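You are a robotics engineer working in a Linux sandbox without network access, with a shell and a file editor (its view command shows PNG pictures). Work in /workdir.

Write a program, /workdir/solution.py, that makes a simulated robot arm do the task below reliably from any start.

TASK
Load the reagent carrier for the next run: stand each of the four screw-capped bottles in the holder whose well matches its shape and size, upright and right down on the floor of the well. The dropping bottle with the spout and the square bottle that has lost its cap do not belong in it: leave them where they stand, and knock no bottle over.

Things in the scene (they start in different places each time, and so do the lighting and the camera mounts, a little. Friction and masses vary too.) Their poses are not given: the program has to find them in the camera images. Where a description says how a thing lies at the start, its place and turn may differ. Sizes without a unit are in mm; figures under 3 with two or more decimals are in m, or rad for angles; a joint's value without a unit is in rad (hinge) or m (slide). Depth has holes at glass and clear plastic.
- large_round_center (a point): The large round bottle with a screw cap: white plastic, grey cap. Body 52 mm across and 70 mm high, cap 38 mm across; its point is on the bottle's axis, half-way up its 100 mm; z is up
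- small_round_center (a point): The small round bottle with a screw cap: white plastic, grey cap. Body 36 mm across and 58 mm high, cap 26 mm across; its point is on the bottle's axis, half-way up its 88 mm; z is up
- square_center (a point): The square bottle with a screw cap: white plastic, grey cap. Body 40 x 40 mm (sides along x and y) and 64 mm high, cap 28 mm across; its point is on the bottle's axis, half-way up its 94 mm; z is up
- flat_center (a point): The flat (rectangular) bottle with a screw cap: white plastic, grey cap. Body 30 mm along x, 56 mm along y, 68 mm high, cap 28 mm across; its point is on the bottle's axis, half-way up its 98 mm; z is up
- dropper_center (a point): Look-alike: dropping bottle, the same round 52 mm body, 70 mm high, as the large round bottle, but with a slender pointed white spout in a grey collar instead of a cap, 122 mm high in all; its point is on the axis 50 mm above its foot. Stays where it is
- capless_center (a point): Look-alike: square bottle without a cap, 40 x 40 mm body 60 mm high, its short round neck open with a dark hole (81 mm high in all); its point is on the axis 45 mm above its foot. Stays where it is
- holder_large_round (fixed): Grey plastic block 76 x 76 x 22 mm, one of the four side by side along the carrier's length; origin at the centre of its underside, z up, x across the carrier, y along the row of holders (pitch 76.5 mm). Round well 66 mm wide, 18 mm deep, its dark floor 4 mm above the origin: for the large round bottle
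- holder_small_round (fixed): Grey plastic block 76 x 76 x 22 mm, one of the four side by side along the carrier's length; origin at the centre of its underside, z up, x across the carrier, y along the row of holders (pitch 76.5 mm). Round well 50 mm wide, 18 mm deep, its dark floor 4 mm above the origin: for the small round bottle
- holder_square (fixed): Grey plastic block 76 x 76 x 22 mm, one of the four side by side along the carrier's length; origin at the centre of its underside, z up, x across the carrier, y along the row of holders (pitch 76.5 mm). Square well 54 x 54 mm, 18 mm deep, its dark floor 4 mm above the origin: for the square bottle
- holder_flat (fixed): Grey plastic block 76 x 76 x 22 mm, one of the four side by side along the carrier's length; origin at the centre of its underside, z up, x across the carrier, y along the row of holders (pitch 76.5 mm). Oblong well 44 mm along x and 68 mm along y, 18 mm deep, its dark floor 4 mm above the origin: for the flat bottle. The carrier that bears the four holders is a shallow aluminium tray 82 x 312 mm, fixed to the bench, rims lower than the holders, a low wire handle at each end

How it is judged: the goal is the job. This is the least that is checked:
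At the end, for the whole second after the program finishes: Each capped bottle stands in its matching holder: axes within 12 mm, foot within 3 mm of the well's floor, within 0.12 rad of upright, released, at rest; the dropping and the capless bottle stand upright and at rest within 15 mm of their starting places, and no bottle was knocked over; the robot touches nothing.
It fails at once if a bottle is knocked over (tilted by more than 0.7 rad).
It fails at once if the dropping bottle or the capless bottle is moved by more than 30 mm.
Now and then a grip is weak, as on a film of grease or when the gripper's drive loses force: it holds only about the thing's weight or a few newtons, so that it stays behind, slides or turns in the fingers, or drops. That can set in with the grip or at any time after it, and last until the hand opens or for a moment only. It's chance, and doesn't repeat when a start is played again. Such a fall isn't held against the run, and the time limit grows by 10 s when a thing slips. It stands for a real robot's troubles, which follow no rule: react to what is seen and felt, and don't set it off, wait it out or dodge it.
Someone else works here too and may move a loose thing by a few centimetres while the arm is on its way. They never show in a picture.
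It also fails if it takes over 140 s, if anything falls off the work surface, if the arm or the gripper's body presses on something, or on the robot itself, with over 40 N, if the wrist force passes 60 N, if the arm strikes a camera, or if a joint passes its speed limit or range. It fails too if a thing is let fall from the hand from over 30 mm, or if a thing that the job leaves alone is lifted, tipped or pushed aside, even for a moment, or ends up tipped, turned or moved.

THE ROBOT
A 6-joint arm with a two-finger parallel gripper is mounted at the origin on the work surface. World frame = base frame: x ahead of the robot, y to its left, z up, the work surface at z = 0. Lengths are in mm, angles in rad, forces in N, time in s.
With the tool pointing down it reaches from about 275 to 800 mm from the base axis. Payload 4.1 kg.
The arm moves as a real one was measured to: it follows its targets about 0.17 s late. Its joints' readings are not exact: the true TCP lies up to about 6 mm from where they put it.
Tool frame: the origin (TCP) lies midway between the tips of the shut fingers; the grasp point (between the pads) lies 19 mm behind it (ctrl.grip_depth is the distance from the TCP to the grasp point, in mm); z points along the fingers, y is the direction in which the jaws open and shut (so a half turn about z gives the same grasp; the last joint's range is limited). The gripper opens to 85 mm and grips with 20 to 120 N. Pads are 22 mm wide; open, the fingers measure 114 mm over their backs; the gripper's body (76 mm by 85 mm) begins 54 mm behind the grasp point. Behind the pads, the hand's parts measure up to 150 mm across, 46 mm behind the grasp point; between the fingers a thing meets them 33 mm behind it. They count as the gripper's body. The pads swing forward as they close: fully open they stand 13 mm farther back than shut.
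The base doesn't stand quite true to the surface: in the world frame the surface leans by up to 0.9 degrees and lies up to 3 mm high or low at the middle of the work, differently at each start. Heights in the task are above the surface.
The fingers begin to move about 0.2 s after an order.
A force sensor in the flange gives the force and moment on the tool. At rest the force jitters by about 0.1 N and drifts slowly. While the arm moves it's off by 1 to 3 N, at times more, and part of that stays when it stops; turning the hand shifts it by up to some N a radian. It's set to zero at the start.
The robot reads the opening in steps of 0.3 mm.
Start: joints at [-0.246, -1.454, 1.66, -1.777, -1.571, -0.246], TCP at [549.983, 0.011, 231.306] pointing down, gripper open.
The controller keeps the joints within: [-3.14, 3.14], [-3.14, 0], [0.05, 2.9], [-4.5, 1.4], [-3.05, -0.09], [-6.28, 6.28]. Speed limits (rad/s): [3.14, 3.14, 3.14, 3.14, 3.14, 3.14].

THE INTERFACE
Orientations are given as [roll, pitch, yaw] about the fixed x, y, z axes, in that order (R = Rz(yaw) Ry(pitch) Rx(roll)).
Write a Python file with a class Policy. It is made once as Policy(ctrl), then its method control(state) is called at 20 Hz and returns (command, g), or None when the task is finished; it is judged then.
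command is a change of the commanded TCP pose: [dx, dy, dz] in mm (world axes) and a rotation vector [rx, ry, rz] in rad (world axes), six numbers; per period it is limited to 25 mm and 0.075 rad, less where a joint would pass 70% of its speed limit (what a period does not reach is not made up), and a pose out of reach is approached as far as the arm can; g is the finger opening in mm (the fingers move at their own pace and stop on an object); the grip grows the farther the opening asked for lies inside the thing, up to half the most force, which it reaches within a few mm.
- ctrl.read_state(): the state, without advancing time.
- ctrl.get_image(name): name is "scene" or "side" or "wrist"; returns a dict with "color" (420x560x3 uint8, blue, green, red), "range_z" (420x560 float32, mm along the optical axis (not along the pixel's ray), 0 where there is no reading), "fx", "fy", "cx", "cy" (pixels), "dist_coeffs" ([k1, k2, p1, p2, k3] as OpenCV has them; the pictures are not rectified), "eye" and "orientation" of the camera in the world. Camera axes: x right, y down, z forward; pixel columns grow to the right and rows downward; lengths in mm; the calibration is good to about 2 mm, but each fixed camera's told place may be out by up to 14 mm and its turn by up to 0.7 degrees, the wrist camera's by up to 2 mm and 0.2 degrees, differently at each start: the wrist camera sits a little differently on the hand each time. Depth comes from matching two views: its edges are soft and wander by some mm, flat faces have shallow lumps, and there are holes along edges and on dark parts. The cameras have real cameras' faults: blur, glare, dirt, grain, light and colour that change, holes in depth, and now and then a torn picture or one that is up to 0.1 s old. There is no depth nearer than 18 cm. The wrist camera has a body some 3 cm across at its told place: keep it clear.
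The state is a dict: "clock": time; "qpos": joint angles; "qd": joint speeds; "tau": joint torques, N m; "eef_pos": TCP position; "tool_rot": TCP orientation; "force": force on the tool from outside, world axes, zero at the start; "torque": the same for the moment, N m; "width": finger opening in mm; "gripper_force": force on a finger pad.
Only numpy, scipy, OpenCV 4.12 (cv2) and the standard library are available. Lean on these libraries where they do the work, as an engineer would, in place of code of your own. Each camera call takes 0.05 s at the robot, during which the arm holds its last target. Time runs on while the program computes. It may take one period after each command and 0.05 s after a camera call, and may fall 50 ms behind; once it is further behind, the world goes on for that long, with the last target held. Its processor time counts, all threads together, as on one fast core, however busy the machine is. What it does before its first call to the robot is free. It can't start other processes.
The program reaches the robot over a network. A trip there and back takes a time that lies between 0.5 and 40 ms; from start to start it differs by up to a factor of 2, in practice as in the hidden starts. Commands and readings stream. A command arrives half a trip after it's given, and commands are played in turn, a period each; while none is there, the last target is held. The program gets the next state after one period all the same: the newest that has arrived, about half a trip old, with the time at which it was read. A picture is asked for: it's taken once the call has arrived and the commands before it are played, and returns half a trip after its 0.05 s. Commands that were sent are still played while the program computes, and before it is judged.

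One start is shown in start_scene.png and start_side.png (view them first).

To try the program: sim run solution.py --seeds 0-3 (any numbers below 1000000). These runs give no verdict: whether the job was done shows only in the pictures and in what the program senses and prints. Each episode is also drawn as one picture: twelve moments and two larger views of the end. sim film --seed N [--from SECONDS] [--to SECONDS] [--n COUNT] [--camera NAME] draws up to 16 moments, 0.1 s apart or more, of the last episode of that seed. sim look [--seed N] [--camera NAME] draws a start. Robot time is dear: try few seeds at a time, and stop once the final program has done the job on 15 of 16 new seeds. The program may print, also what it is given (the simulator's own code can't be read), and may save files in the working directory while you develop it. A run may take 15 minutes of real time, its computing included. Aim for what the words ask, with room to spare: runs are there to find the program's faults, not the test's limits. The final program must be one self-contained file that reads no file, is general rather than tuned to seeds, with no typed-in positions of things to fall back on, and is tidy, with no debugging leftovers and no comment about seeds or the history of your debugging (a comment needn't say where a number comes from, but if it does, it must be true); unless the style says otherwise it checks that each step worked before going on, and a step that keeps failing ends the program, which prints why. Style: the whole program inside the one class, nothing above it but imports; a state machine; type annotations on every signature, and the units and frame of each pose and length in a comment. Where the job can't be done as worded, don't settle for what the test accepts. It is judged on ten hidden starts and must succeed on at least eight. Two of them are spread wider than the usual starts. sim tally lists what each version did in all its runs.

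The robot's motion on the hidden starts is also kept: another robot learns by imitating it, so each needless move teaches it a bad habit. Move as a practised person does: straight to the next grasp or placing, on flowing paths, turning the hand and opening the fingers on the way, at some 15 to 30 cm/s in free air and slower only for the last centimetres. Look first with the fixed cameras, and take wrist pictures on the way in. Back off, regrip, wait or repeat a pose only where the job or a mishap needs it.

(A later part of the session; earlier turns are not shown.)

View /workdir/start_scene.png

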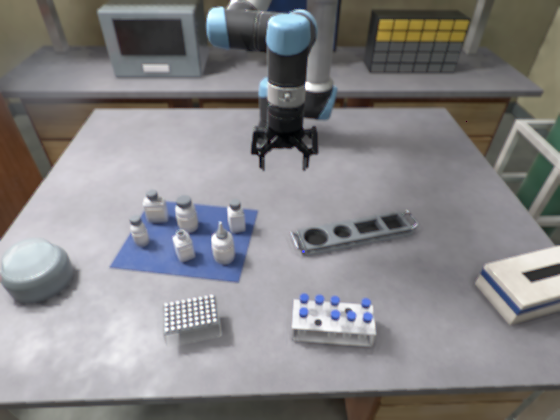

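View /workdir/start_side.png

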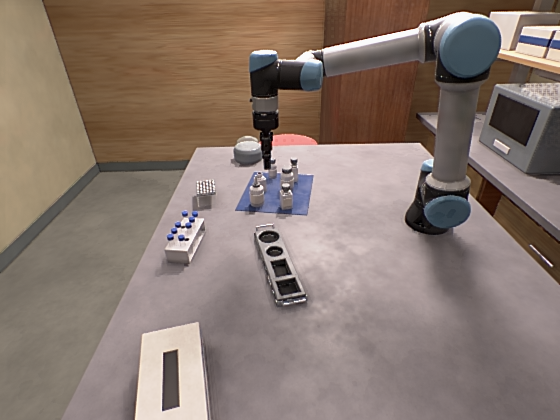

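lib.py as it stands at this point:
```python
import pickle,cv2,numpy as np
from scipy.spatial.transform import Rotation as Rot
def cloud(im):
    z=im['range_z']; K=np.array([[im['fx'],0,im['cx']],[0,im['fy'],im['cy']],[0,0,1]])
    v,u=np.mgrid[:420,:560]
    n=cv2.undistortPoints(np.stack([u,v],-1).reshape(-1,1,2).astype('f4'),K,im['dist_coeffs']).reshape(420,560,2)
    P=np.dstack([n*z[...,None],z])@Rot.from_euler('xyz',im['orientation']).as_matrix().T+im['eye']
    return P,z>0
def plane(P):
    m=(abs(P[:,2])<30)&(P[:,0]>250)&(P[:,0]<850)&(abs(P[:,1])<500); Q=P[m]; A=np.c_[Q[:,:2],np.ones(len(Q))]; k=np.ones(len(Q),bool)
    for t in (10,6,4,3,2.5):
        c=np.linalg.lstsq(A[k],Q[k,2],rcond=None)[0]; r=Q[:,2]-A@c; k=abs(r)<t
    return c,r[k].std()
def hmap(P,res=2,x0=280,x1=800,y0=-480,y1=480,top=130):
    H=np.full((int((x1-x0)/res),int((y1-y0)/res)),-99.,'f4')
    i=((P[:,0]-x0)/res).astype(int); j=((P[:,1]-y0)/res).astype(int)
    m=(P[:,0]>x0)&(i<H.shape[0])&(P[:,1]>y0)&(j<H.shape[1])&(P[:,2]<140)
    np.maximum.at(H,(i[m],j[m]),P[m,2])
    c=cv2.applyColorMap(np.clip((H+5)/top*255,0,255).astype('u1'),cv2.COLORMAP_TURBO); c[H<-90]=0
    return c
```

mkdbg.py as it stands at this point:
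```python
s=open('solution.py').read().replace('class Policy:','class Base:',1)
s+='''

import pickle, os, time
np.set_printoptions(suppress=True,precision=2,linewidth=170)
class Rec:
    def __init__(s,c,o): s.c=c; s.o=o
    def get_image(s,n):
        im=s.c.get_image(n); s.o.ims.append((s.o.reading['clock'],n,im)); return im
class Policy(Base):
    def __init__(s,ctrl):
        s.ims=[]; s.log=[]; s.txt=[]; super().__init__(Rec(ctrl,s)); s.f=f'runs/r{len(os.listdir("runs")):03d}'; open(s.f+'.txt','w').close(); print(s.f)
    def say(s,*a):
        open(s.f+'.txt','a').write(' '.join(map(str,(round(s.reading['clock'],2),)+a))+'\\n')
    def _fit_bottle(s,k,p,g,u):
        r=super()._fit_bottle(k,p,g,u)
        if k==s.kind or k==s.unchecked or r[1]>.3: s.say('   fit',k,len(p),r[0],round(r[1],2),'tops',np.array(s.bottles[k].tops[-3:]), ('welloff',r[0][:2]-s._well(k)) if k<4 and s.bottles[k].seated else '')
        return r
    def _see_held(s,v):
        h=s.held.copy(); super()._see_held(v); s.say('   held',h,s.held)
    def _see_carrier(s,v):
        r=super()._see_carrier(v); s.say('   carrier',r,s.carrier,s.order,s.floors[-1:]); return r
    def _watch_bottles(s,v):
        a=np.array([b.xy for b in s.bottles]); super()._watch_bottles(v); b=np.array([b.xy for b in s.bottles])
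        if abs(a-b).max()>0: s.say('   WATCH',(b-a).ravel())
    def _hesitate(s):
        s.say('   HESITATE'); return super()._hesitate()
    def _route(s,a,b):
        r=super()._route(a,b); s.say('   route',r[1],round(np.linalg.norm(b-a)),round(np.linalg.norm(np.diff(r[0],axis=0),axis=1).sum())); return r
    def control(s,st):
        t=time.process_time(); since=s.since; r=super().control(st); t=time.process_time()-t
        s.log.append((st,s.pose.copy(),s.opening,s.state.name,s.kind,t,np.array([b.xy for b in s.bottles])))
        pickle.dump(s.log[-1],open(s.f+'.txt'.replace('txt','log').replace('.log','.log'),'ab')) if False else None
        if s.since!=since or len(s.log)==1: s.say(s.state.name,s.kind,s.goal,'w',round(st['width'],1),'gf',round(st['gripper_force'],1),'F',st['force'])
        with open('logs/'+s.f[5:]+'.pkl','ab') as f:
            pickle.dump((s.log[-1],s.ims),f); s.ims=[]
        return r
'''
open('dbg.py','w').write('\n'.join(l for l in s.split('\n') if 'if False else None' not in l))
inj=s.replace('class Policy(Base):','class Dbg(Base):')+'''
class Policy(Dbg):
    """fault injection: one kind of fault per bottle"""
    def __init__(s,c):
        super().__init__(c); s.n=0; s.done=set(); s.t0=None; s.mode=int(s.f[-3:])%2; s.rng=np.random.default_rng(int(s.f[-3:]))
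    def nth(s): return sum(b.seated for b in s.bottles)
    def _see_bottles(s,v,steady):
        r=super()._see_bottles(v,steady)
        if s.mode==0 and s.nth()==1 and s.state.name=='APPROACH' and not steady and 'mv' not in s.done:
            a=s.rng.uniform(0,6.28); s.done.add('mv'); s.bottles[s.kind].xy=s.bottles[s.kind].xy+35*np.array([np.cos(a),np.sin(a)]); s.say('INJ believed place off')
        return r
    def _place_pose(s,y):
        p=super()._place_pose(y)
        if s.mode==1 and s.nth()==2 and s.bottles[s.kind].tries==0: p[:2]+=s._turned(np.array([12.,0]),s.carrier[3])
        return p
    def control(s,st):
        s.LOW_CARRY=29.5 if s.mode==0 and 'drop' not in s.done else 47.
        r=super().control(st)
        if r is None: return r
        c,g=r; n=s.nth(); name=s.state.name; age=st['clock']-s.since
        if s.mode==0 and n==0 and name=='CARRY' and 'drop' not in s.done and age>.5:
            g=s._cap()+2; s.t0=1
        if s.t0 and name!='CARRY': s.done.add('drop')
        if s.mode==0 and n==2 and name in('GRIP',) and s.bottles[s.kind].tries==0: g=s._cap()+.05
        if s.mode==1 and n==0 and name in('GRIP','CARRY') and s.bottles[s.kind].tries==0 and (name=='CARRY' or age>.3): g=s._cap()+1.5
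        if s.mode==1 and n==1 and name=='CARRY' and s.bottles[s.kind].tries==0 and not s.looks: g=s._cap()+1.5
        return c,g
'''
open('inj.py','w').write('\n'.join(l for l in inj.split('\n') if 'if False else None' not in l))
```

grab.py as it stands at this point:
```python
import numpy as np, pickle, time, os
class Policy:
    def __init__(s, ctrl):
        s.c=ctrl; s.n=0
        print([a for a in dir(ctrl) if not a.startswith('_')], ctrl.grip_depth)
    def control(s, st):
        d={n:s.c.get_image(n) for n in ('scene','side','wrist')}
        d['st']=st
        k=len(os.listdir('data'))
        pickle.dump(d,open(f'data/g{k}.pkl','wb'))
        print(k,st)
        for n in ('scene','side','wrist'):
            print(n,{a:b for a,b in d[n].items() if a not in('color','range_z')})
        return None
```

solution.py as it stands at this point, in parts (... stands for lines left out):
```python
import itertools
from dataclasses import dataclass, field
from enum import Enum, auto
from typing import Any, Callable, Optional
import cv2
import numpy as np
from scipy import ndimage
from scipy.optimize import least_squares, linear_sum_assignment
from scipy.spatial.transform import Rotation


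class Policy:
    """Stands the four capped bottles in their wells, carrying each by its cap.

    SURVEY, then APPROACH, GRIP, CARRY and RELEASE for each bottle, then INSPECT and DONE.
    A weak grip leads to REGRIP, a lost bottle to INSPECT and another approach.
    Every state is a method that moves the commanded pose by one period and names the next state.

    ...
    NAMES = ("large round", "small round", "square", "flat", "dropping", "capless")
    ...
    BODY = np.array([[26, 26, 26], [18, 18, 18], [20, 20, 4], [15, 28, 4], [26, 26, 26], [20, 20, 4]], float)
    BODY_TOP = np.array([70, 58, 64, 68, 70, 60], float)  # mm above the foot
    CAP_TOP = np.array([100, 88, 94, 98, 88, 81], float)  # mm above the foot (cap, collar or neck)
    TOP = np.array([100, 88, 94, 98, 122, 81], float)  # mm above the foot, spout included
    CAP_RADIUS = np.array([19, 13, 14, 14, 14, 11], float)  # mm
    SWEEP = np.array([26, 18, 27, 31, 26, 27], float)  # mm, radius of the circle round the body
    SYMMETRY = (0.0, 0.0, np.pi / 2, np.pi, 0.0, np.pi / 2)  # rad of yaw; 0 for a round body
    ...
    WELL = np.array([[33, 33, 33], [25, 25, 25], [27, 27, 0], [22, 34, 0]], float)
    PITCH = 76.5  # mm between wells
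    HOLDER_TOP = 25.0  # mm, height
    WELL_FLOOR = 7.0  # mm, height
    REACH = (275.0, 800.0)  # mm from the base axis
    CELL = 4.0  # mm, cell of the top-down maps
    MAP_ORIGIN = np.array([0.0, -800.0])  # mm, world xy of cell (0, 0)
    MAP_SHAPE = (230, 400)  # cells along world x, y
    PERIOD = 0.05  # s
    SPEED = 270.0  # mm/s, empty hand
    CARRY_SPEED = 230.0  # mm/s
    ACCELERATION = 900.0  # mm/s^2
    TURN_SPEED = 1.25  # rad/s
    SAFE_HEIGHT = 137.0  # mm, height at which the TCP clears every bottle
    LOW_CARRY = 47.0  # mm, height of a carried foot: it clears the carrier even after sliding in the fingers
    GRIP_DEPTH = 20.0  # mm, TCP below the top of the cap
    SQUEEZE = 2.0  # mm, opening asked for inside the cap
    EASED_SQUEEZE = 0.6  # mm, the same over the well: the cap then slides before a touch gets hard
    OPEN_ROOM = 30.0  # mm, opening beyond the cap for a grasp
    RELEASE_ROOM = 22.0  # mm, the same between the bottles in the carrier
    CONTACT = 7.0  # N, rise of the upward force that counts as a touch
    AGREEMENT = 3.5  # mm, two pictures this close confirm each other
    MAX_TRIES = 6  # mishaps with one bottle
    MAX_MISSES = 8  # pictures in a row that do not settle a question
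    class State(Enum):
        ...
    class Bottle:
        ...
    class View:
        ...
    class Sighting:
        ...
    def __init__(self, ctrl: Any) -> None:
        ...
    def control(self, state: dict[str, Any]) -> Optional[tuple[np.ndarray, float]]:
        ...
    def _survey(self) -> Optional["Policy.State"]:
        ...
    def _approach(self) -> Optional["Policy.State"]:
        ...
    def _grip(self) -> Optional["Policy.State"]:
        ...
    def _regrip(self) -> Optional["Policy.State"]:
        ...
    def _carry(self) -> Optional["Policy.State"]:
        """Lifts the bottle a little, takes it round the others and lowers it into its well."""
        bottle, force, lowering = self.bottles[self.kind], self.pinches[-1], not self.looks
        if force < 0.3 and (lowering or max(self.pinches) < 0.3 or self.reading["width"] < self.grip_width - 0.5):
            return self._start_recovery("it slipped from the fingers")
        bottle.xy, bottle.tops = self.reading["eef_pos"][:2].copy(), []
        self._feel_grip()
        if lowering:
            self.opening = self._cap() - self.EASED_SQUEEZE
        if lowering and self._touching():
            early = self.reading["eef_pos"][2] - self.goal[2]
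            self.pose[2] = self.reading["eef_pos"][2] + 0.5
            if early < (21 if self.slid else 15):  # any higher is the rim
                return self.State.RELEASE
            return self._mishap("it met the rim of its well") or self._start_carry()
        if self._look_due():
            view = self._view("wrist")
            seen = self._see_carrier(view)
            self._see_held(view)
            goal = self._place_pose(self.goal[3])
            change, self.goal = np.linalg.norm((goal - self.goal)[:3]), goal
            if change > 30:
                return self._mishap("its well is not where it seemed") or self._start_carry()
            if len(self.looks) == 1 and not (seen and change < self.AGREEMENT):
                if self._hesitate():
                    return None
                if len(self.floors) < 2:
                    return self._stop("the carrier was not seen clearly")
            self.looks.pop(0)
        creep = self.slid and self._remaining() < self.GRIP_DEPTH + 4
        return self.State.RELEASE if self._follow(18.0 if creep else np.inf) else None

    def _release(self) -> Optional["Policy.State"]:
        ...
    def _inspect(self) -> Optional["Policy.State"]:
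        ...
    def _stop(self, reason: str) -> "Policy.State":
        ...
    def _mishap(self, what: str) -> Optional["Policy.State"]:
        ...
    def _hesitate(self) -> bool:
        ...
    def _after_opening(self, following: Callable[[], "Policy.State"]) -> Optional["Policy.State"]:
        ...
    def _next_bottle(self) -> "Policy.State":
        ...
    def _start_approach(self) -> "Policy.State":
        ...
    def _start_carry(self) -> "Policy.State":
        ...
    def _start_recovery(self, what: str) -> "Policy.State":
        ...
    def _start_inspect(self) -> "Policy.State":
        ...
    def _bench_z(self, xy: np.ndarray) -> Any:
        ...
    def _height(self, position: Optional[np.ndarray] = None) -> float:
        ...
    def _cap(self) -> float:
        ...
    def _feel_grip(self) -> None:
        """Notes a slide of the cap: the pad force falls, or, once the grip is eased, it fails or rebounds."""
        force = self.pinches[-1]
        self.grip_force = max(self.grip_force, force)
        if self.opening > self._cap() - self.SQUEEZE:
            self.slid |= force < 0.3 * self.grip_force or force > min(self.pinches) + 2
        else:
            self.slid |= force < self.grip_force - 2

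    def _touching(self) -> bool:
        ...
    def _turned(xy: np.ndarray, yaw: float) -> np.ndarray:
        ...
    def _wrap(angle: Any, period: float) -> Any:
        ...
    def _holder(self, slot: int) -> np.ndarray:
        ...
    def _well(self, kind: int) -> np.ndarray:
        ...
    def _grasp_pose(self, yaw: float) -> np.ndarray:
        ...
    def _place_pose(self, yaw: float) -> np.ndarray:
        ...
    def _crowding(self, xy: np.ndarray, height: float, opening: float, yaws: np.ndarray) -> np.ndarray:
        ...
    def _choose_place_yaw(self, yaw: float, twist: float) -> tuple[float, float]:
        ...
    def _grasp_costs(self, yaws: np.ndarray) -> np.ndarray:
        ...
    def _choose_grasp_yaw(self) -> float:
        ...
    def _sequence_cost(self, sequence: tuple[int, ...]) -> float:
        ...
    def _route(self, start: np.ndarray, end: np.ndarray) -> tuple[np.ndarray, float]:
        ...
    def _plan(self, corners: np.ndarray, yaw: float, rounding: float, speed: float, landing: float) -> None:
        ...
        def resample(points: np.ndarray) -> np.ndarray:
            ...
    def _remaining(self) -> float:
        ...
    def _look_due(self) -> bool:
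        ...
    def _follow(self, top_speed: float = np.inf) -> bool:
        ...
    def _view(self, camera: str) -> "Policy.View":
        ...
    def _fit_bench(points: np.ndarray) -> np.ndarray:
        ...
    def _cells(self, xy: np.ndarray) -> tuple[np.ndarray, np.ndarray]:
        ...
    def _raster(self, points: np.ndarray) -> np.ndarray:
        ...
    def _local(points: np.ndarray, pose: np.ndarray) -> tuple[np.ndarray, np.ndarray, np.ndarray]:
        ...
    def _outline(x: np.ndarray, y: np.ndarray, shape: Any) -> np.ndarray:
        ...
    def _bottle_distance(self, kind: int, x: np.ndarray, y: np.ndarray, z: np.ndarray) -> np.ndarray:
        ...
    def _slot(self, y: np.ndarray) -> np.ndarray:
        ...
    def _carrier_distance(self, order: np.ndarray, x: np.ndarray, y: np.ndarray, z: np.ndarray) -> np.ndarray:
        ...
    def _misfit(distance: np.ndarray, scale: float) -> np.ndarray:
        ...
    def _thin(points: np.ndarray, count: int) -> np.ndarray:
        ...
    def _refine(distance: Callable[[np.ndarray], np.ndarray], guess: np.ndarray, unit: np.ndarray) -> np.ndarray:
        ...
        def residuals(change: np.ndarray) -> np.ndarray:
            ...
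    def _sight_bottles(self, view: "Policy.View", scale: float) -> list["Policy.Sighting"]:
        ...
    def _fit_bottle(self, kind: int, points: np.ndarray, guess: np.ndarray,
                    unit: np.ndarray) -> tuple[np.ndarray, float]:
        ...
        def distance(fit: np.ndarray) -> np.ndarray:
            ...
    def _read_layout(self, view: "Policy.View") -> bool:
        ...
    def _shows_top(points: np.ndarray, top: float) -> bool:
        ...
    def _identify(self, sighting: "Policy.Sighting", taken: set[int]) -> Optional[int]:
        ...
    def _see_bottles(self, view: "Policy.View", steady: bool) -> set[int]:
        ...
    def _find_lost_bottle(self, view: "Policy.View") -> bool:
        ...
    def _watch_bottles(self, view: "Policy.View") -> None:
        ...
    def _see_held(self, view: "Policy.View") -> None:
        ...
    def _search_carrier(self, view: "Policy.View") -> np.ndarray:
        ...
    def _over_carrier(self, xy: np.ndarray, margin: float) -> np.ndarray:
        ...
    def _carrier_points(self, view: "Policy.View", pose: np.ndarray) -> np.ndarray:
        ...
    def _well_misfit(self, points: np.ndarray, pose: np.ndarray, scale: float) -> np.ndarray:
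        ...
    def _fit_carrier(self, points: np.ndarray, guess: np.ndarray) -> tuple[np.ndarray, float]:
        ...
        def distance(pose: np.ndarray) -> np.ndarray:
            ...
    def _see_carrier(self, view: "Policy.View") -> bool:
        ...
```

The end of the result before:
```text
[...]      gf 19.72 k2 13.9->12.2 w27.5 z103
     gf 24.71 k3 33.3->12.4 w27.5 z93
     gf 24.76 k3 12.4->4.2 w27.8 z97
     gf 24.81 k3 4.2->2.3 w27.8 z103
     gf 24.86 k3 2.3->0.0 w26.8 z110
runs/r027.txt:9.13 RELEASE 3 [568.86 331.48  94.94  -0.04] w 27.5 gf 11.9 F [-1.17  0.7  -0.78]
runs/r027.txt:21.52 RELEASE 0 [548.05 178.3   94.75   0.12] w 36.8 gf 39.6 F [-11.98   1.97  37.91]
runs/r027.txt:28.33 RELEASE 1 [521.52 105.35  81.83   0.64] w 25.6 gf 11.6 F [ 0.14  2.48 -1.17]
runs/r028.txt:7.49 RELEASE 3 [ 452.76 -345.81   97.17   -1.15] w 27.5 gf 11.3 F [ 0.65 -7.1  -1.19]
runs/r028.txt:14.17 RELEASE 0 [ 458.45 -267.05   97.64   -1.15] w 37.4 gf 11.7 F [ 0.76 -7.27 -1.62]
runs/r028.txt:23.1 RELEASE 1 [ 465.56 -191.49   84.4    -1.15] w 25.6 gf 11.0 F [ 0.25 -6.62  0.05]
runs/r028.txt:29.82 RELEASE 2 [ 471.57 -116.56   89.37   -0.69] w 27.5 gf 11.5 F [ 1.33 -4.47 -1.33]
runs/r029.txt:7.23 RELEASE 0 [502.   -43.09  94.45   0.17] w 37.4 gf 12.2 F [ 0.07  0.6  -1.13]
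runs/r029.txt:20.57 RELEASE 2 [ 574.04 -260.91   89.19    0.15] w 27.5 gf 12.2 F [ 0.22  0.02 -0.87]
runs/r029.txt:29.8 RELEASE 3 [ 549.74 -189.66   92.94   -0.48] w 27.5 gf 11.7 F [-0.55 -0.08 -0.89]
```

```bash
cd /workdir; cat > p5.py <<'EOF'
s=open('solution.py').read()
def R(a,b):
    global s
    assert s.count(a)==1,a
    s=s.replace(a,b)
R("EASED_SQUEEZE = 0.6","EASED_SQUEEZE = 0.75")
R("force < 0.3 * self.grip_force","force < 0.25 * self.grip_force")
R('''        self._feel_grip()
        if lowering:
            self.opening = self._cap() - self.EASED_SQUEEZE
''','')
R('''or self._start_carry()
        if self._look_due():
''','''or self._start_carry()
        self._feel_grip()
        if lowering:
            self.opening = self._cap() - self.EASED_SQUEEZE
        if self._look_due():
''')
open('solution.py','w').write(s)
EOF
python3 p5.py; python3 mkdbg.py
cat > mkdrop.py <<'EOF'
import sys
s=open('solution.py').read().replace('class Policy:','class Base:',1)+'''
class Policy(Base):
    LOW_CARRY=30.; CARRY_SPEED=%s
    def _sequence_cost(s,q): return q[0]!=%s
    def control(s,st):
        was=s.state.name; r=super().control(st)
        if was=='INSPECT' and s.state.name=='APPROACH': print('STANDING'); return None
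        if r is None: return r
        c,g=r
        if s.state.name=='CARRY' and st['clock']-s.since>.6: g=s._cap()+2
        return c,g
'''%(sys.argv[1],sys.argv[2])
open('drop.py','w').write(s)
EOF
python3 mkdrop.py 160 1; sim run drop.py --seeds 25-30 | grep -E "^seed.*(ran|stop)|STAND|Giving"
```

```text
seed 25: ran (6.37 s, 0.14 s of it while the program computed)
    Giving up: the small round bottle is not standing anywhere.
seed 26: ran (6.51 s, 0.15 s of it while the program computed)
    Giving up: the small round bottle is not standing anywhere.
seed 27: ran (5.92 s, 0.15 s of it while the program computed)
    STANDING
seed 28: ran (7.39 s, 0.15 s of it while the program computed)
    Giving up: the small round bottle is not standing anywhere.
seed 29: ran (5.43 s, 0.15 s of it while the program computed)
    STANDING
seed 30: ran (6.07 s, 0.16 s of it while the program computed)
    STANDING
```

```bash
cd /workdir; sim film --seed 25 --from 2.8 --to 3.9 --n 12 --camera wrist
```

```text
picture: /workdir/pics/part_0_25.png
```

View /workdir/pics/part_0_25.png

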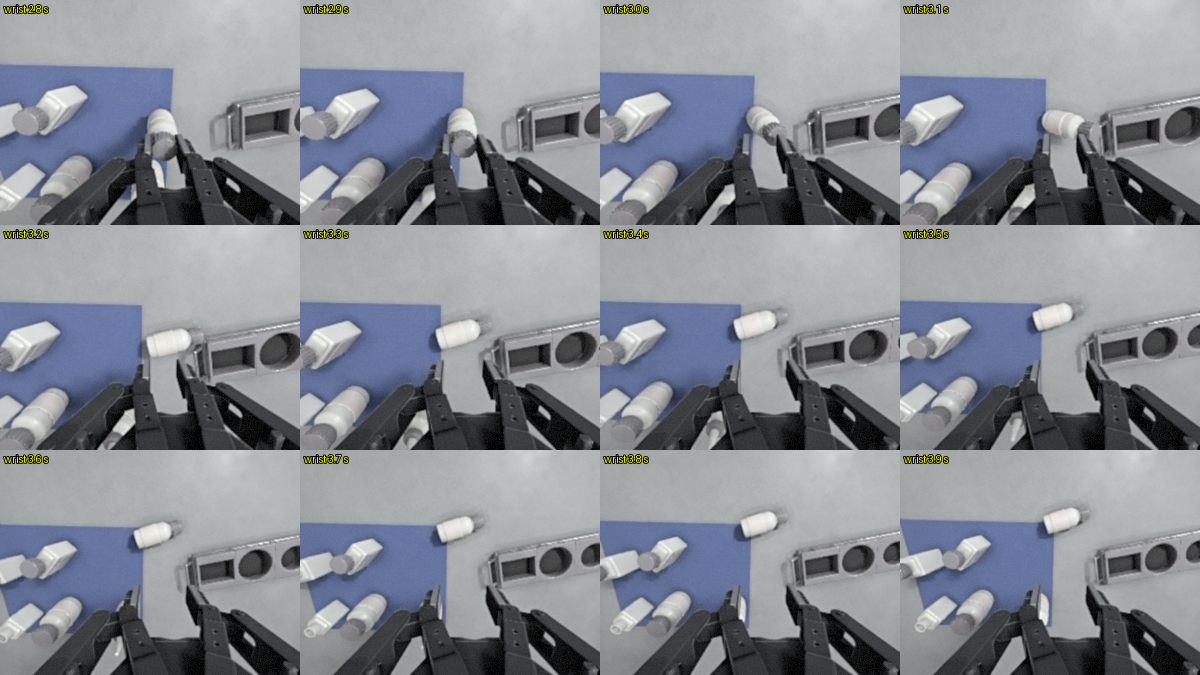

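```bash
cd /workdir; sed -i 's/g=s._cap()+.05/g=s._cap()-.25/; s/s.mode=int(s.f\[-3:\])%2/s.mode=int(s.f[-3:])%2; s.done.add("drop")/' mkdbg.py; python3 mkdbg.py; sim run inj.py --seeds 31-32 | grep -v -E "printed:|drawn" | sed 's/(forces.*limit)//'; grep RELEASE runs/r03[01].txt
cat > t5.py <<'E'
from lib import *
from solution import Policy
np.set_printoptions(suppress=True,precision=1,linewidth=170)
class C:
    def get_image(s,n): return s.d[n]
for k in range(14):
    res=[]
    for a,t,cam in ((0,[0,0,0],'scene'),(.45,[40,-250,0],'scene'),(-.6,[60,300,0],'scene'),(0,[0,0,0],'side')):
        c=C(); c.d=pickle.load(open(f'data/g{k}.pkl','rb')); R=Rot.from_euler('z',a)
        for n in('scene','side','wrist'):
            c.d[n]['eye']=R.apply(c.d[n]['eye'])+t; c.d[n]['orientation']=(R*Rot.from_euler('xyz',c.d[n]['orientation'])).as_euler('xyz')
        p=Policy(c); ok=p._read_layout(p._view(cam))
        if not ok: res.append('none'); continue
        X=np.array([b.xy for b in p.bottles]+[p._well(i) for i in range(4)]); X=R.inv().apply(np.c_[X,np.zeros(10)]-t)[:,:2]
        if not res: X0=X
        res.append(round(np.linalg.norm(X-X0,axis=1).max()))
    print(k,res)
E
OMP_NUM_THREADS=1 python3 t5.py
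```

```bash
cd /workdir; sed -n 1,420p solution.py; awk 'length>120{print FILENAME": "FNR}' solution.py; wc -l solution.py
```

```text
seed 31: ran (29.53 s, 0.14 s of it while the program computed)
  peaks : {'wrist_N': 34.2, 'joint_speed': 0.2}
    runs/r031
    The large round bottle: it slipped from the fingers.
    The flat bottle: it slipped from the fingers.
    The small round bottle: it met the rim of its well.
    All four bottles stand in their wells.
seed 32: ran (30.74 s, 0.15 s of it while the program computed)
  peaks : {'wrist_N': 4.56, 'joint_speed': 0.45}
    runs/r030
    The large round bottle: things are not where they were.
    The large round bottle: things are not where they were.
    The flat bottle: the grip is too weak to lift it.
    All four bottles stand in their wells.
2 run
runs/r030.txt:6.83 RELEASE 2 [539.76 346.66  89.27   0.59] w 27.5 gf 14.9 F [ 1.72  0.18 -1.  ]
runs/r030.txt:13.4 RELEASE 0 [548.38 269.77  95.16   0.74] w 37.4 gf 15.5 F [ 1.68  0.53 -1.46]
runs/r030.txt:20.92 RELEASE 3 [558.86 193.63  93.12  -0.63] w 27.5 gf 14.7 F [-1.54 -0.54 -1.6 ]
runs/r030.txt:28.34 RELEASE 1 [567.4  117.92  83.31  -0.63] w 25.3 gf 14.2 F [-2.1   0.36 -0.44]
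runs/r031.txt:7.12 RELEASE 0 [587.58 319.06  96.96  -0.  ] w 37.4 gf 15.7 F [ 0.16  0.44 -2.19]
runs/r031.txt:19.51 RELEASE 1 [572.79 246.69  84.17   0.61] w 25.3 gf 14.6 F [-2.14  0.83 -1.08]
runs/r031.txt:27.13 RELEASE 2 [555.77 169.9   89.31   0.88] w 27.5 gf 14.9 F [-2.49  0.64 -1.22]
0 [0, 1, 1, 230]
1 [0, 1, 1, 'none']
2 [0, 1, 1, 26]
3 [0, 1, 2, 'none']
4 [0, 2, 1, 'none']
5 [0, 1, 'none', 12]
6 [0, 1, 1, 79]
7 [0, 2, 1, 26]
8 [0, 1, 1, 'none']
9 [0, 1, 1, 'none']
10 [0, 1, 1, 8]
11 [0, 1, 1, 30]
12 [0, 1, 1, 13]
13 [0, 1, 2, 242]
```

```text
import itertools
from dataclasses import dataclass, field
from enum import Enum, auto
from typing import Any, Callable, Optional

import cv2
import numpy as np
from scipy import ndimage
from scipy.optimize import least_squares, linear_sum_assignment
from scipy.spatial.transform import Rotation


class Policy:
    """Stands the four capped bottles in their wells, carrying each by its cap.

    SURVEY, then APPROACH, GRIP, CARRY and RELEASE for each bottle, then INSPECT and DONE.
    A weak grip leads to REGRIP, a lost bottle to INSPECT and another approach.
    Every state is a method that moves the commanded pose by one period and names the next state.

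    Lengths are in mm, angles in rad, forces in N, times in s. A "pose" is [x, y, z, yaw] in the
    world frame; the hand always points down. A "height" is measured from the bench.
    """

    # Bottle kinds; the first four are also the kinds of well.
    NAMES = ("large round", "small round", "square", "flat", "dropping", "capless")
    # Body outline per kind: half size along x, along y, corner radius (mm, bottle frame).
    BODY = np.array([[26, 26, 26], [18, 18, 18], [20, 20, 4], [15, 28, 4], [26, 26, 26], [20, 20, 4]], float)
    BODY_TOP = np.array([70, 58, 64, 68, 70, 60], float)  # mm above the foot
    CAP_TOP = np.array([100, 88, 94, 98, 88, 81], float)  # mm above the foot (cap, collar or neck)
    TOP = np.array([100, 88, 94, 98, 122, 81], float)  # mm above the foot, spout included
    CAP_RADIUS = np.array([19, 13, 14, 14, 14, 11], float)  # mm
    SWEEP = np.array([26, 18, 27, 31, 26, 27], float)  # mm, radius of the circle round the body
    SYMMETRY = (0.0, 0.0, np.pi / 2, np.pi, 0.0, np.pi / 2)  # rad of yaw; 0 for a round body

    # Well outline per kind: half size across, along the carrier, corner radius (mm, carrier frame).
    WELL = np.array([[33, 33, 33], [25, 25, 25], [27, 27, 0], [22, 34, 0]], float)
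    PITCH = 76.5  # mm between wells
    HOLDER_TOP = 25.0  # mm, height
    WELL_FLOOR = 7.0  # mm, height

    REACH = (275.0, 800.0)  # mm from the base axis
    CELL = 4.0  # mm, cell of the top-down maps
    MAP_ORIGIN = np.array([0.0, -800.0])  # mm, world xy of cell (0, 0)
    MAP_SHAPE = (230, 400)  # cells along world x, y

    PERIOD = 0.05  # s
    SPEED = 270.0  # mm/s, empty hand
    CARRY_SPEED = 230.0  # mm/s
    ACCELERATION = 900.0  # mm/s^2
    TURN_SPEED = 1.25  # rad/s
    SAFE_HEIGHT = 137.0  # mm, height at which the TCP clears every bottle
    LOW_CARRY = 47.0  # mm, height of a carried foot: it clears the carrier even after sliding in the fingers
    GRIP_DEPTH = 20.0  # mm, TCP below the top of the cap
    SQUEEZE = 2.0  # mm, opening asked for inside the cap
    EASED_SQUEEZE = 0.75  # mm, the same over the well: the cap then slides before a touch gets hard
    OPEN_ROOM = 30.0  # mm, opening beyond the cap for a grasp
    RELEASE_ROOM = 22.0  # mm, the same between the bottles in the carrier
    CONTACT = 7.0  # N, rise of the upward force that counts as a touch
    AGREEMENT = 3.5  # mm, two pictures this close confirm each other
    MAX_TRIES = 6  # mishaps with one bottle
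    MAX_MISSES = 8  # pictures in a row that do not settle a question

    class State(Enum):
        SURVEY = auto()
        APPROACH = auto()
        GRIP = auto()
        REGRIP = auto()
        CARRY = auto()
        RELEASE = auto()
        INSPECT = auto()
        DONE = auto()

    @dataclass
    class Bottle:
        """What is known of one bottle."""

        xy: np.ndarray  # mm, world, centre of the cap
        yaw: float  # rad, world
        tops: list[float] = field(default_factory=list)  # mm, world z of the cap's top in the wrist pictures
        lean: np.ndarray = field(default_factory=lambda: np.zeros(2))  # world xy of its unit axis
        seated: bool = False
        tries: int = 0

    @dataclass
    class View:
        """One depth picture as points."""

        points: np.ndarray  # rows of [world x, world y, height], mm
        bench: np.ndarray  # world z of the bench (mm) = bench @ [x, y, 1]
        eye: np.ndarray  # mm, world position of the camera
        turn: np.ndarray  # rotation matrix, camera frame to world frame

    @dataclass
    class Sighting:
        """A bottle-like heap of points in one view."""

        points: np.ndarray  # rows of [world x, world y, height], mm
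        poses: np.ndarray  # per kind, best [world x, world y, height of the foot, yaw], mm and rad
        misfit: np.ndarray  # per kind, from 0 (perfect) to 1

    def __init__(self, ctrl: Any) -> None:
        self.ctrl = ctrl
        self.handlers = {self.State.SURVEY: self._survey, self.State.APPROACH: self._approach,
                         self.State.GRIP: self._grip, self.State.REGRIP: self._regrip,
                         self.State.CARRY: self._carry, self.State.RELEASE: self._release,
                         self.State.INSPECT: self._inspect}
        self.state = self.State.SURVEY
        self.since = 0.0  # s, clock when the state began
        self.misses = 0  # pictures in this state that did not settle the question
        self.reading: dict[str, Any] = {}
        self.lifts: list[float] = []  # N, recent upward forces on the tool
        self.pinches: list[float] = []  # N, recent forces on a pad
        self.pictured = False  # a picture has held the arm up in this period

        self.rays: dict[str, np.ndarray] = {}  # per camera, ray of each pixel, camera frame, z = 1
        self.tcp_in_camera = np.zeros(3)  # mm, wrist camera frame
        self.jaw_normal = np.zeros(3)  # the tool's x axis, wrist camera frame
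        self.overview = "scene"  # the fixed camera that saw everything
        self.overview_error = np.zeros(2)  # mm, world xy to add to what that camera sees
        self.bench = np.zeros(3)  # world z of the bench (mm) = bench @ [x, y, 1]
        self.clutter = np.zeros(self.MAP_SHAPE)  # mm, map of the distance to other things on the bench
        self.bottles: list[Policy.Bottle] = []  # indexed by kind
        self.carrier = np.zeros(4)  # [world x, world y, height, yaw], mm and rad
        self.order = np.arange(4)  # kind of well in each holder
        self.order_misfit = np.zeros((4, 4))  # holder by kind, summed over the pictures
        self.floors: list[np.ndarray] = []  # mm, world z of each holder's floor in the wrist pictures

        self.kind = 0  # the bottle in work
        self.unchecked: Optional[int] = None  # the bottle just released, until a picture shows it
        self.held = np.zeros(4)  # its foot from the TCP [x, y, z, yaw]: world axes at hand yaw 0, mm and rad
        self.watched = False  # the fixed camera has had its look during this grasp
        self.grip_width = 0.0  # mm
        self.grip_force = 0.0  # N
        self.slid = False  # the grip has changed, so the foot may hang lower than planned
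        self.pose = np.zeros(4)  # commanded pose
        self.sent = np.zeros(4)  # the pose that the commands so far add up to
        self.opening = 85.0  # mm, commanded
        self.speed = 0.0  # mm/s, commanded along the path
        self.path = np.zeros((1, 4))  # poses 1 mm apart
        self.times = np.zeros(1)  # s, when each is reached
        self.elapsed = 0.0  # s along the path
        self.goal = np.zeros(4)  # pose at which the path should end, by the latest picture
        self.shift = np.zeros(4)  # mm and rad, world: the part of that correction made so far
        self.looks: list[float] = []  # mm of path left at which a wrist picture is due

    def control(self, state: dict[str, Any]) -> Optional[tuple[np.ndarray, float]]:
        """One period: the change of the commanded pose (mm, rad, world) and the opening (mm)."""
        if not self.reading:
            self.pose = np.r_[state["eef_pos"], state["tool_rot"][2]]
            self.sent = self.pose.copy()
        self.reading, self.pictured = state, False
        self.lifts = self.lifts[-11:] + [float(state["force"][2])]
        self.pinches = self.pinches[-2:] + [float(state["gripper_force"])]
        following = self.handlers[self.state]()
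        if following is self.State.DONE:
            return None
        if following is not None:
            self.state, self.since, self.misses = following, state["clock"], 0
        change = self.pose - self.sent
        change /= max(1.0, np.linalg.norm(change[:3]) / 24, abs(change[3]) / 0.072)  # the limits per period
        self.sent += change
        return np.r_[change[:3], 0.0, 0.0, change[3]], self.opening

    # ------------------------------------------------------------------ states
    # Each returns the state to enter, or None to go on.

    def _survey(self) -> Optional["Policy.State"]:
        """Finds everything with a fixed camera, then sharpens that with the wrist camera."""
        self.overview = ("scene", "scene", "side")[self.misses % 3]
        if not self._read_layout(self._view(self.overview)):
            self.misses += 1
            lost = self.misses > self.MAX_MISSES
            return self._stop("the carrier and the six bottles were not found") if lost else None
        view = self._view("wrist")
        self.bench = view.bench
        self.tcp_in_camera = view.turn.T @ (self.pose[:3] - view.eye)
        self.jaw_normal = view.turn.T @ [np.cos(self.pose[3]), np.sin(self.pose[3]), 0]
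        rough = [self.carrier[:2].copy()] + [bottle.xy for bottle in self.bottles]
        self._see_carrier(view)
        self._see_bottles(view, steady=True)
        sharp = [self.carrier[:2]] * bool(self.floors) + [bottle.xy for bottle in self.bottles if bottle.tops]
        if sharp:
            errors = [min((xy - old for old in rough), key=np.linalg.norm) for xy in sharp]
            self.overview_error = np.median(errors, axis=0)
        for bottle in self.bottles:
            if not bottle.tops:
                bottle.xy = bottle.xy + self.overview_error
        if not self.floors:
            self.carrier[:2] += self.overview_error
        return self._next_bottle()

    def _approach(self) -> Optional["Policy.State"]:
        """Flies the open hand over the bottle and down round its cap, aiming by wrist pictures."""
        if not self.looks and self._touching():
            return self._start_recovery("the fingers met something on the way down")
        if self.unchecked is not None and self._height() > self.CAP_TOP[self.unchecked] + 36:
            view = self._view("wrist")
            self._see_carrier(view)
            self._see_bottles(view, steady=True)
            self.unchecked = None
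        if self.unchecked is None:
            self.opening = self._cap() + self.OPEN_ROOM
        if self._look_due():
            last = len(self.looks) == 1
            seen = self.kind in self._see_bottles(self._view("wrist"), steady=last)
            if self.bottles[self.kind].seated:
                return self._next_bottle()
            goal = self._grasp_pose(self.goal[3])
            change, self.goal = np.linalg.norm((goal - self.goal)[:3]), goal
            costs = self._grasp_costs(np.array([goal[3], self._choose_grasp_yaw()]))
            if change > 12 or costs[0] > costs[1] + 3:
                return self._mishap("things are not where they were") or self._start_approach()
            if last and not (seen and change < self.AGREEMENT):
                return None if self._hesitate() else self._start_recovery("it was not seen clearly")
            self.looks.pop(0)
        if not self._follow():
            return None
        self.watched = False
        return self.State.GRIP

    def _grip(self) -> Optional["Policy.State"]:
        """Closes on the cap; meanwhile the fixed camera checks that the other bottles are where they were."""
        waited = self.reading["clock"] - self.since
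        self.opening = self._cap() - self.SQUEEZE
        if waited > 1.5 * self.PERIOD and not self.watched:
            self._watch_bottles(self._view(self.overview))
            self.watched = True
        width = self.reading["width"]
        if self.pinches[-1] > 10 and abs(width - self._cap()) < 3:
            self.grip_width, self.grip_force, self.slid = width, 0.0, False
            twist = self.bottles[self.kind].yaw - self.pose[3]
            self.held = np.array([0, 0, self.GRIP_DEPTH - self.CAP_TOP[self.kind], twist])
            return self._start_carry()
        if waited < 1.0:
            return None
        if max(self.pinches) > 0.3 and abs(width - self._cap()) < 3:
            return self._mishap("the grip is too weak to lift it") or self.State.REGRIP
        return self._start_recovery("the fingers did not take hold of the cap")

    def _regrip(self) -> Optional["Policy.State"]:
        """Lets go of a standing bottle for a fresh grip."""
        return self._after_opening(lambda: self.State.GRIP)

    def _carry(self) -> Optional["Policy.State"]:
        """Lifts the bottle a little, takes it round the others and lowers it into its well."""
        bottle, force, lowering = self.bottles[self.kind], self.pinches[-1], not self.looks
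        if force < 0.3 and (lowering or max(self.pinches) < 0.3 or self.reading["width"] < self.grip_width - 0.5):
            return self._start_recovery("it slipped from the fingers")
        bottle.xy, bottle.tops = self.reading["eef_pos"][:2].copy(), []
        if lowering and self._touching():
            early = self.reading["eef_pos"][2] - self.goal[2]
            self.pose[2] = self.reading["eef_pos"][2] + 0.5
            if early < (21 if self.slid else 15):  # any higher is the rim
                return self.State.RELEASE
            return self._mishap("it met the rim of its well") or self._start_carry()
        self._feel_grip()
        if lowering:
            self.opening = self._cap() - self.EASED_SQUEEZE
        if self._look_due():
            view = self._view("wrist")
            seen = self._see_carrier(view)
            self._see_held(view)
            goal = self._place_pose(self.goal[3])
            change, self.goal = np.linalg.norm((goal - self.goal)[:3]), goal
            if change > 30:
                return self._mishap("its well is not where it seemed") or self._start_carry()
            if len(self.looks) == 1 and not (seen and change < self.AGREEMENT):
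                if self._hesitate():
                    return None
                if len(self.floors) < 2:
                    return self._stop("the carrier was not seen clearly")
            self.looks.pop(0)
        creep = self.slid and self._remaining() < self.GRIP_DEPTH + 4
        return self.State.RELEASE if self._follow(18.0 if creep else np.inf) else None

    def _release(self) -> Optional["Policy.State"]:
        """Opens the fingers; the bottle is checked from the way up."""
        bottle = self.bottles[self.kind]
        bottle.xy, bottle.seated, self.unchecked = self._well(self.kind), True, self.kind
        if self._touching():
            self.pose[2] = max(self.pose[2], self.reading["eef_pos"][2])
        return self._after_opening(self._next_bottle)

    def _inspect(self) -> Optional["Policy.State"]:
        """Rises clear of the bottle in work and looks at how it stands."""
        if not self._follow():
            return None
        view = self._view("wrist")
        self._see_carrier(view)
        if self.kind in self._see_bottles(view, steady=True):
            self.unchecked = None
            return self._next_bottle()
        self.misses += 1
        if self.misses < 3:
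            return None
        if self._find_lost_bottle(self._view(("scene", "side")[self.misses % 2])):
            return self._mishap("it is out of the hand's sight") or self._start_approach()
        lost = self.misses > self.MAX_MISSES
        return self._stop(f"the {self.NAMES[self.kind]} bottle is not standing anywhere") if lost else None

    # ------------------------------------------------------------------ changes of state

    def _stop(self, reason: str) -> "Policy.State":
        """Ends the program and says why."""
        print(f"Giving up: {reason}.")
        return self.State.DONE

    def _mishap(self, what: str) -> Optional["Policy.State"]:
        """Counts a setback with the bottle in work; DONE if there were too many, else None."""
        print(f"The {self.NAMES[self.kind]} bottle: {what}.")
        self.bottles[self.kind].tries += 1
        if self.bottles[self.kind].tries > self.MAX_TRIES:
            return self._stop(f"too many mishaps with the {self.NAMES[self.kind]} bottle")
        return None

    def _hesitate(self) -> bool:
        """Holds the descent for another picture, still moving over to the latest aim; False once that is no use."""
        self._follow(0.0)
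        self.misses += 1
        return self.misses <= self.MAX_MISSES

    def _after_opening(self, following: Callable[[], "Policy.State"]) -> Optional["Policy.State"]:
        """Opens the fingers, and goes on once they are off the cap."""
        self.opening = self._cap() + self.RELEASE_ROOM
        if self.reading["width"] > self._cap() + 3:
            return following()
        return self._stop("the fingers did not open") if self.reading["clock"] - self.since > 3 else None

    def _next_bottle(self) -> "Policy.State":
        """Goes for the next bottle, or checks the last one and finishes."""
        waiting = [kind for kind in range(4) if not self.bottles[kind].seated]
        if waiting:
            self.kind = min(itertools.permutations(waiting), key=self._sequence_cost)[0]
            return self._start_approach()
        if self.unchecked is not None:
            return self._start_inspect()
        print("All four bottles stand in their wells.")
        return self.State.DONE

    def _start_approach(self) -> "Policy.State":
        """Plans the way up, over the bottles and down to the cap."""
        goal = self._grasp_pose(self._choose_grasp_yaw())
        here = self.pose[:3]
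        rounding = float(np.clip(np.linalg.norm(goal[:2] - here[:2]) / 3, 8, 40))
        cruise = max(self._bench_z(goal[:2]) + self.SAFE_HEIGHT + rounding, goal[2] + 55)
        corners = [here, np.r_[goal[:2], cruise], goal[:3]]
        if self._height(self.pose) < self.SAFE_HEIGHT:
            corners.insert(1, np.r_[here[:2], cruise])
        self._plan(np.array(corners), goal[3], rounding, self.SPEED, landing=45.0)
        self.looks = [170.0, 50.0] if self._remaining() > 190 else [50.0]
        return self.State.APPROACH

    def _start_carry(self) -> "Policy.State":
        """Plans the lift, the way to the well and the descent into it."""
        goal = self._place_pose(self._choose_place_yaw(self.pose[3], self.held[3])[0])
        route, foot = self._route(self.pose[:2], goal[:2])
        cruise = np.c_[route, self._bench_z(route) + foot - self.held[2]]
        self.speed = 0.0
        self._plan(np.vstack([self.pose[:3], cruise, goal[:3]]), goal[3], 20.0, self.CARRY_SPEED, landing=18.0)
        descent = cruise[-1, 2] - goal[2]
        self.looks = [descent + 60, descent - 6] if self._remaining() > 2 * descent + 80 else [descent - 6]
        return self.State.CARRY

    def _start_recovery(self, what: str) -> "Policy.State":
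        """Stops going down, opens the fingers and goes up for a fresh look."""
        self.opening = self._cap() + self.RELEASE_ROOM
        self.pose[2] = max(self.pose[2], self.reading["eef_pos"][2])
        return self._mishap(what) or self._start_inspect()

    def _start_inspect(self) -> "Policy.State":
        """Plans the way up to a viewpoint over the bottle in work."""
        xy = self.bottles[self.kind].xy
        top = max(self.pose[2], self._bench_z(xy) + self.SAFE_HEIGHT + 35)
        self.speed, self.looks = 0.0, []
        self._plan(np.array([self.pose[:3], np.r_[self.pose[:2], top], np.r_[xy, top + 8]]),
                   self.pose[3], 25.0, self.SPEED, landing=60.0)
        return self.State.INSPECT

    # ------------------------------------------------------------------ choosing poses and routes

    def _bench_z(self, xy: np.ndarray) -> Any:
        """World z (mm) of the bench at world xy (mm)."""
        return xy @ self.bench[:2] + self.bench[2]

    def _height(self, position: Optional[np.ndarray] = None) -> float:
        """Height (mm) of a world position (mm), by default of the measured TCP."""
        position = self.reading["eef_pos"] if position is None else position
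        return position[2] - self._bench_z(position[:2])

    def _cap(self) -> float:
        """Diameter (mm) of the cap of the bottle in work."""
        return 2 * self.CAP_RADIUS[self.kind]

    def _feel_grip(self) -> None:
        """Notes a slide of the cap: the pad force falls, or, once the grip is eased, it fails or rebounds."""
        force = self.pinches[-1]
        self.grip_force = max(self.grip_force, force)
        if self.opening > self._cap() - self.SQUEEZE:
            self.slid |= force < 0.25 * self.grip_force or force > min(self.pinches) + 2
        else:
            self.slid |= force < self.grip_force - 2

    def _touching(self) -> bool:
        """Whether the upward force on the tool has just risen."""
        return self.lifts[-1] - np.median(self.lifts) > self.CONTACT

    @staticmethod
    def _turned(xy: np.ndarray, yaw: float) -> np.ndarray:
        """A vector (mm) turned by yaw (rad) about z."""
        return Rotation.from_euler("z", yaw).as_matrix()[:2, :2] @ xy

    @staticmethod
    def _wrap(angle: Any, period: float) -> Any:
        """The equivalent angle nearest to 0 (rad); 0 if the period is 0, where all angles are alike."""
        return (angle + period / 2) % period - period / 2 if period else 0 * angle

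    def _holder(self, slot: int) -> np.ndarray:
        """World xy (mm) of a holder's centre."""
        return self.carrier[:2] + self._turned(np.array([0, (slot - 1.5) * self.PITCH]), self.carrier[3])

936 solution.py
```

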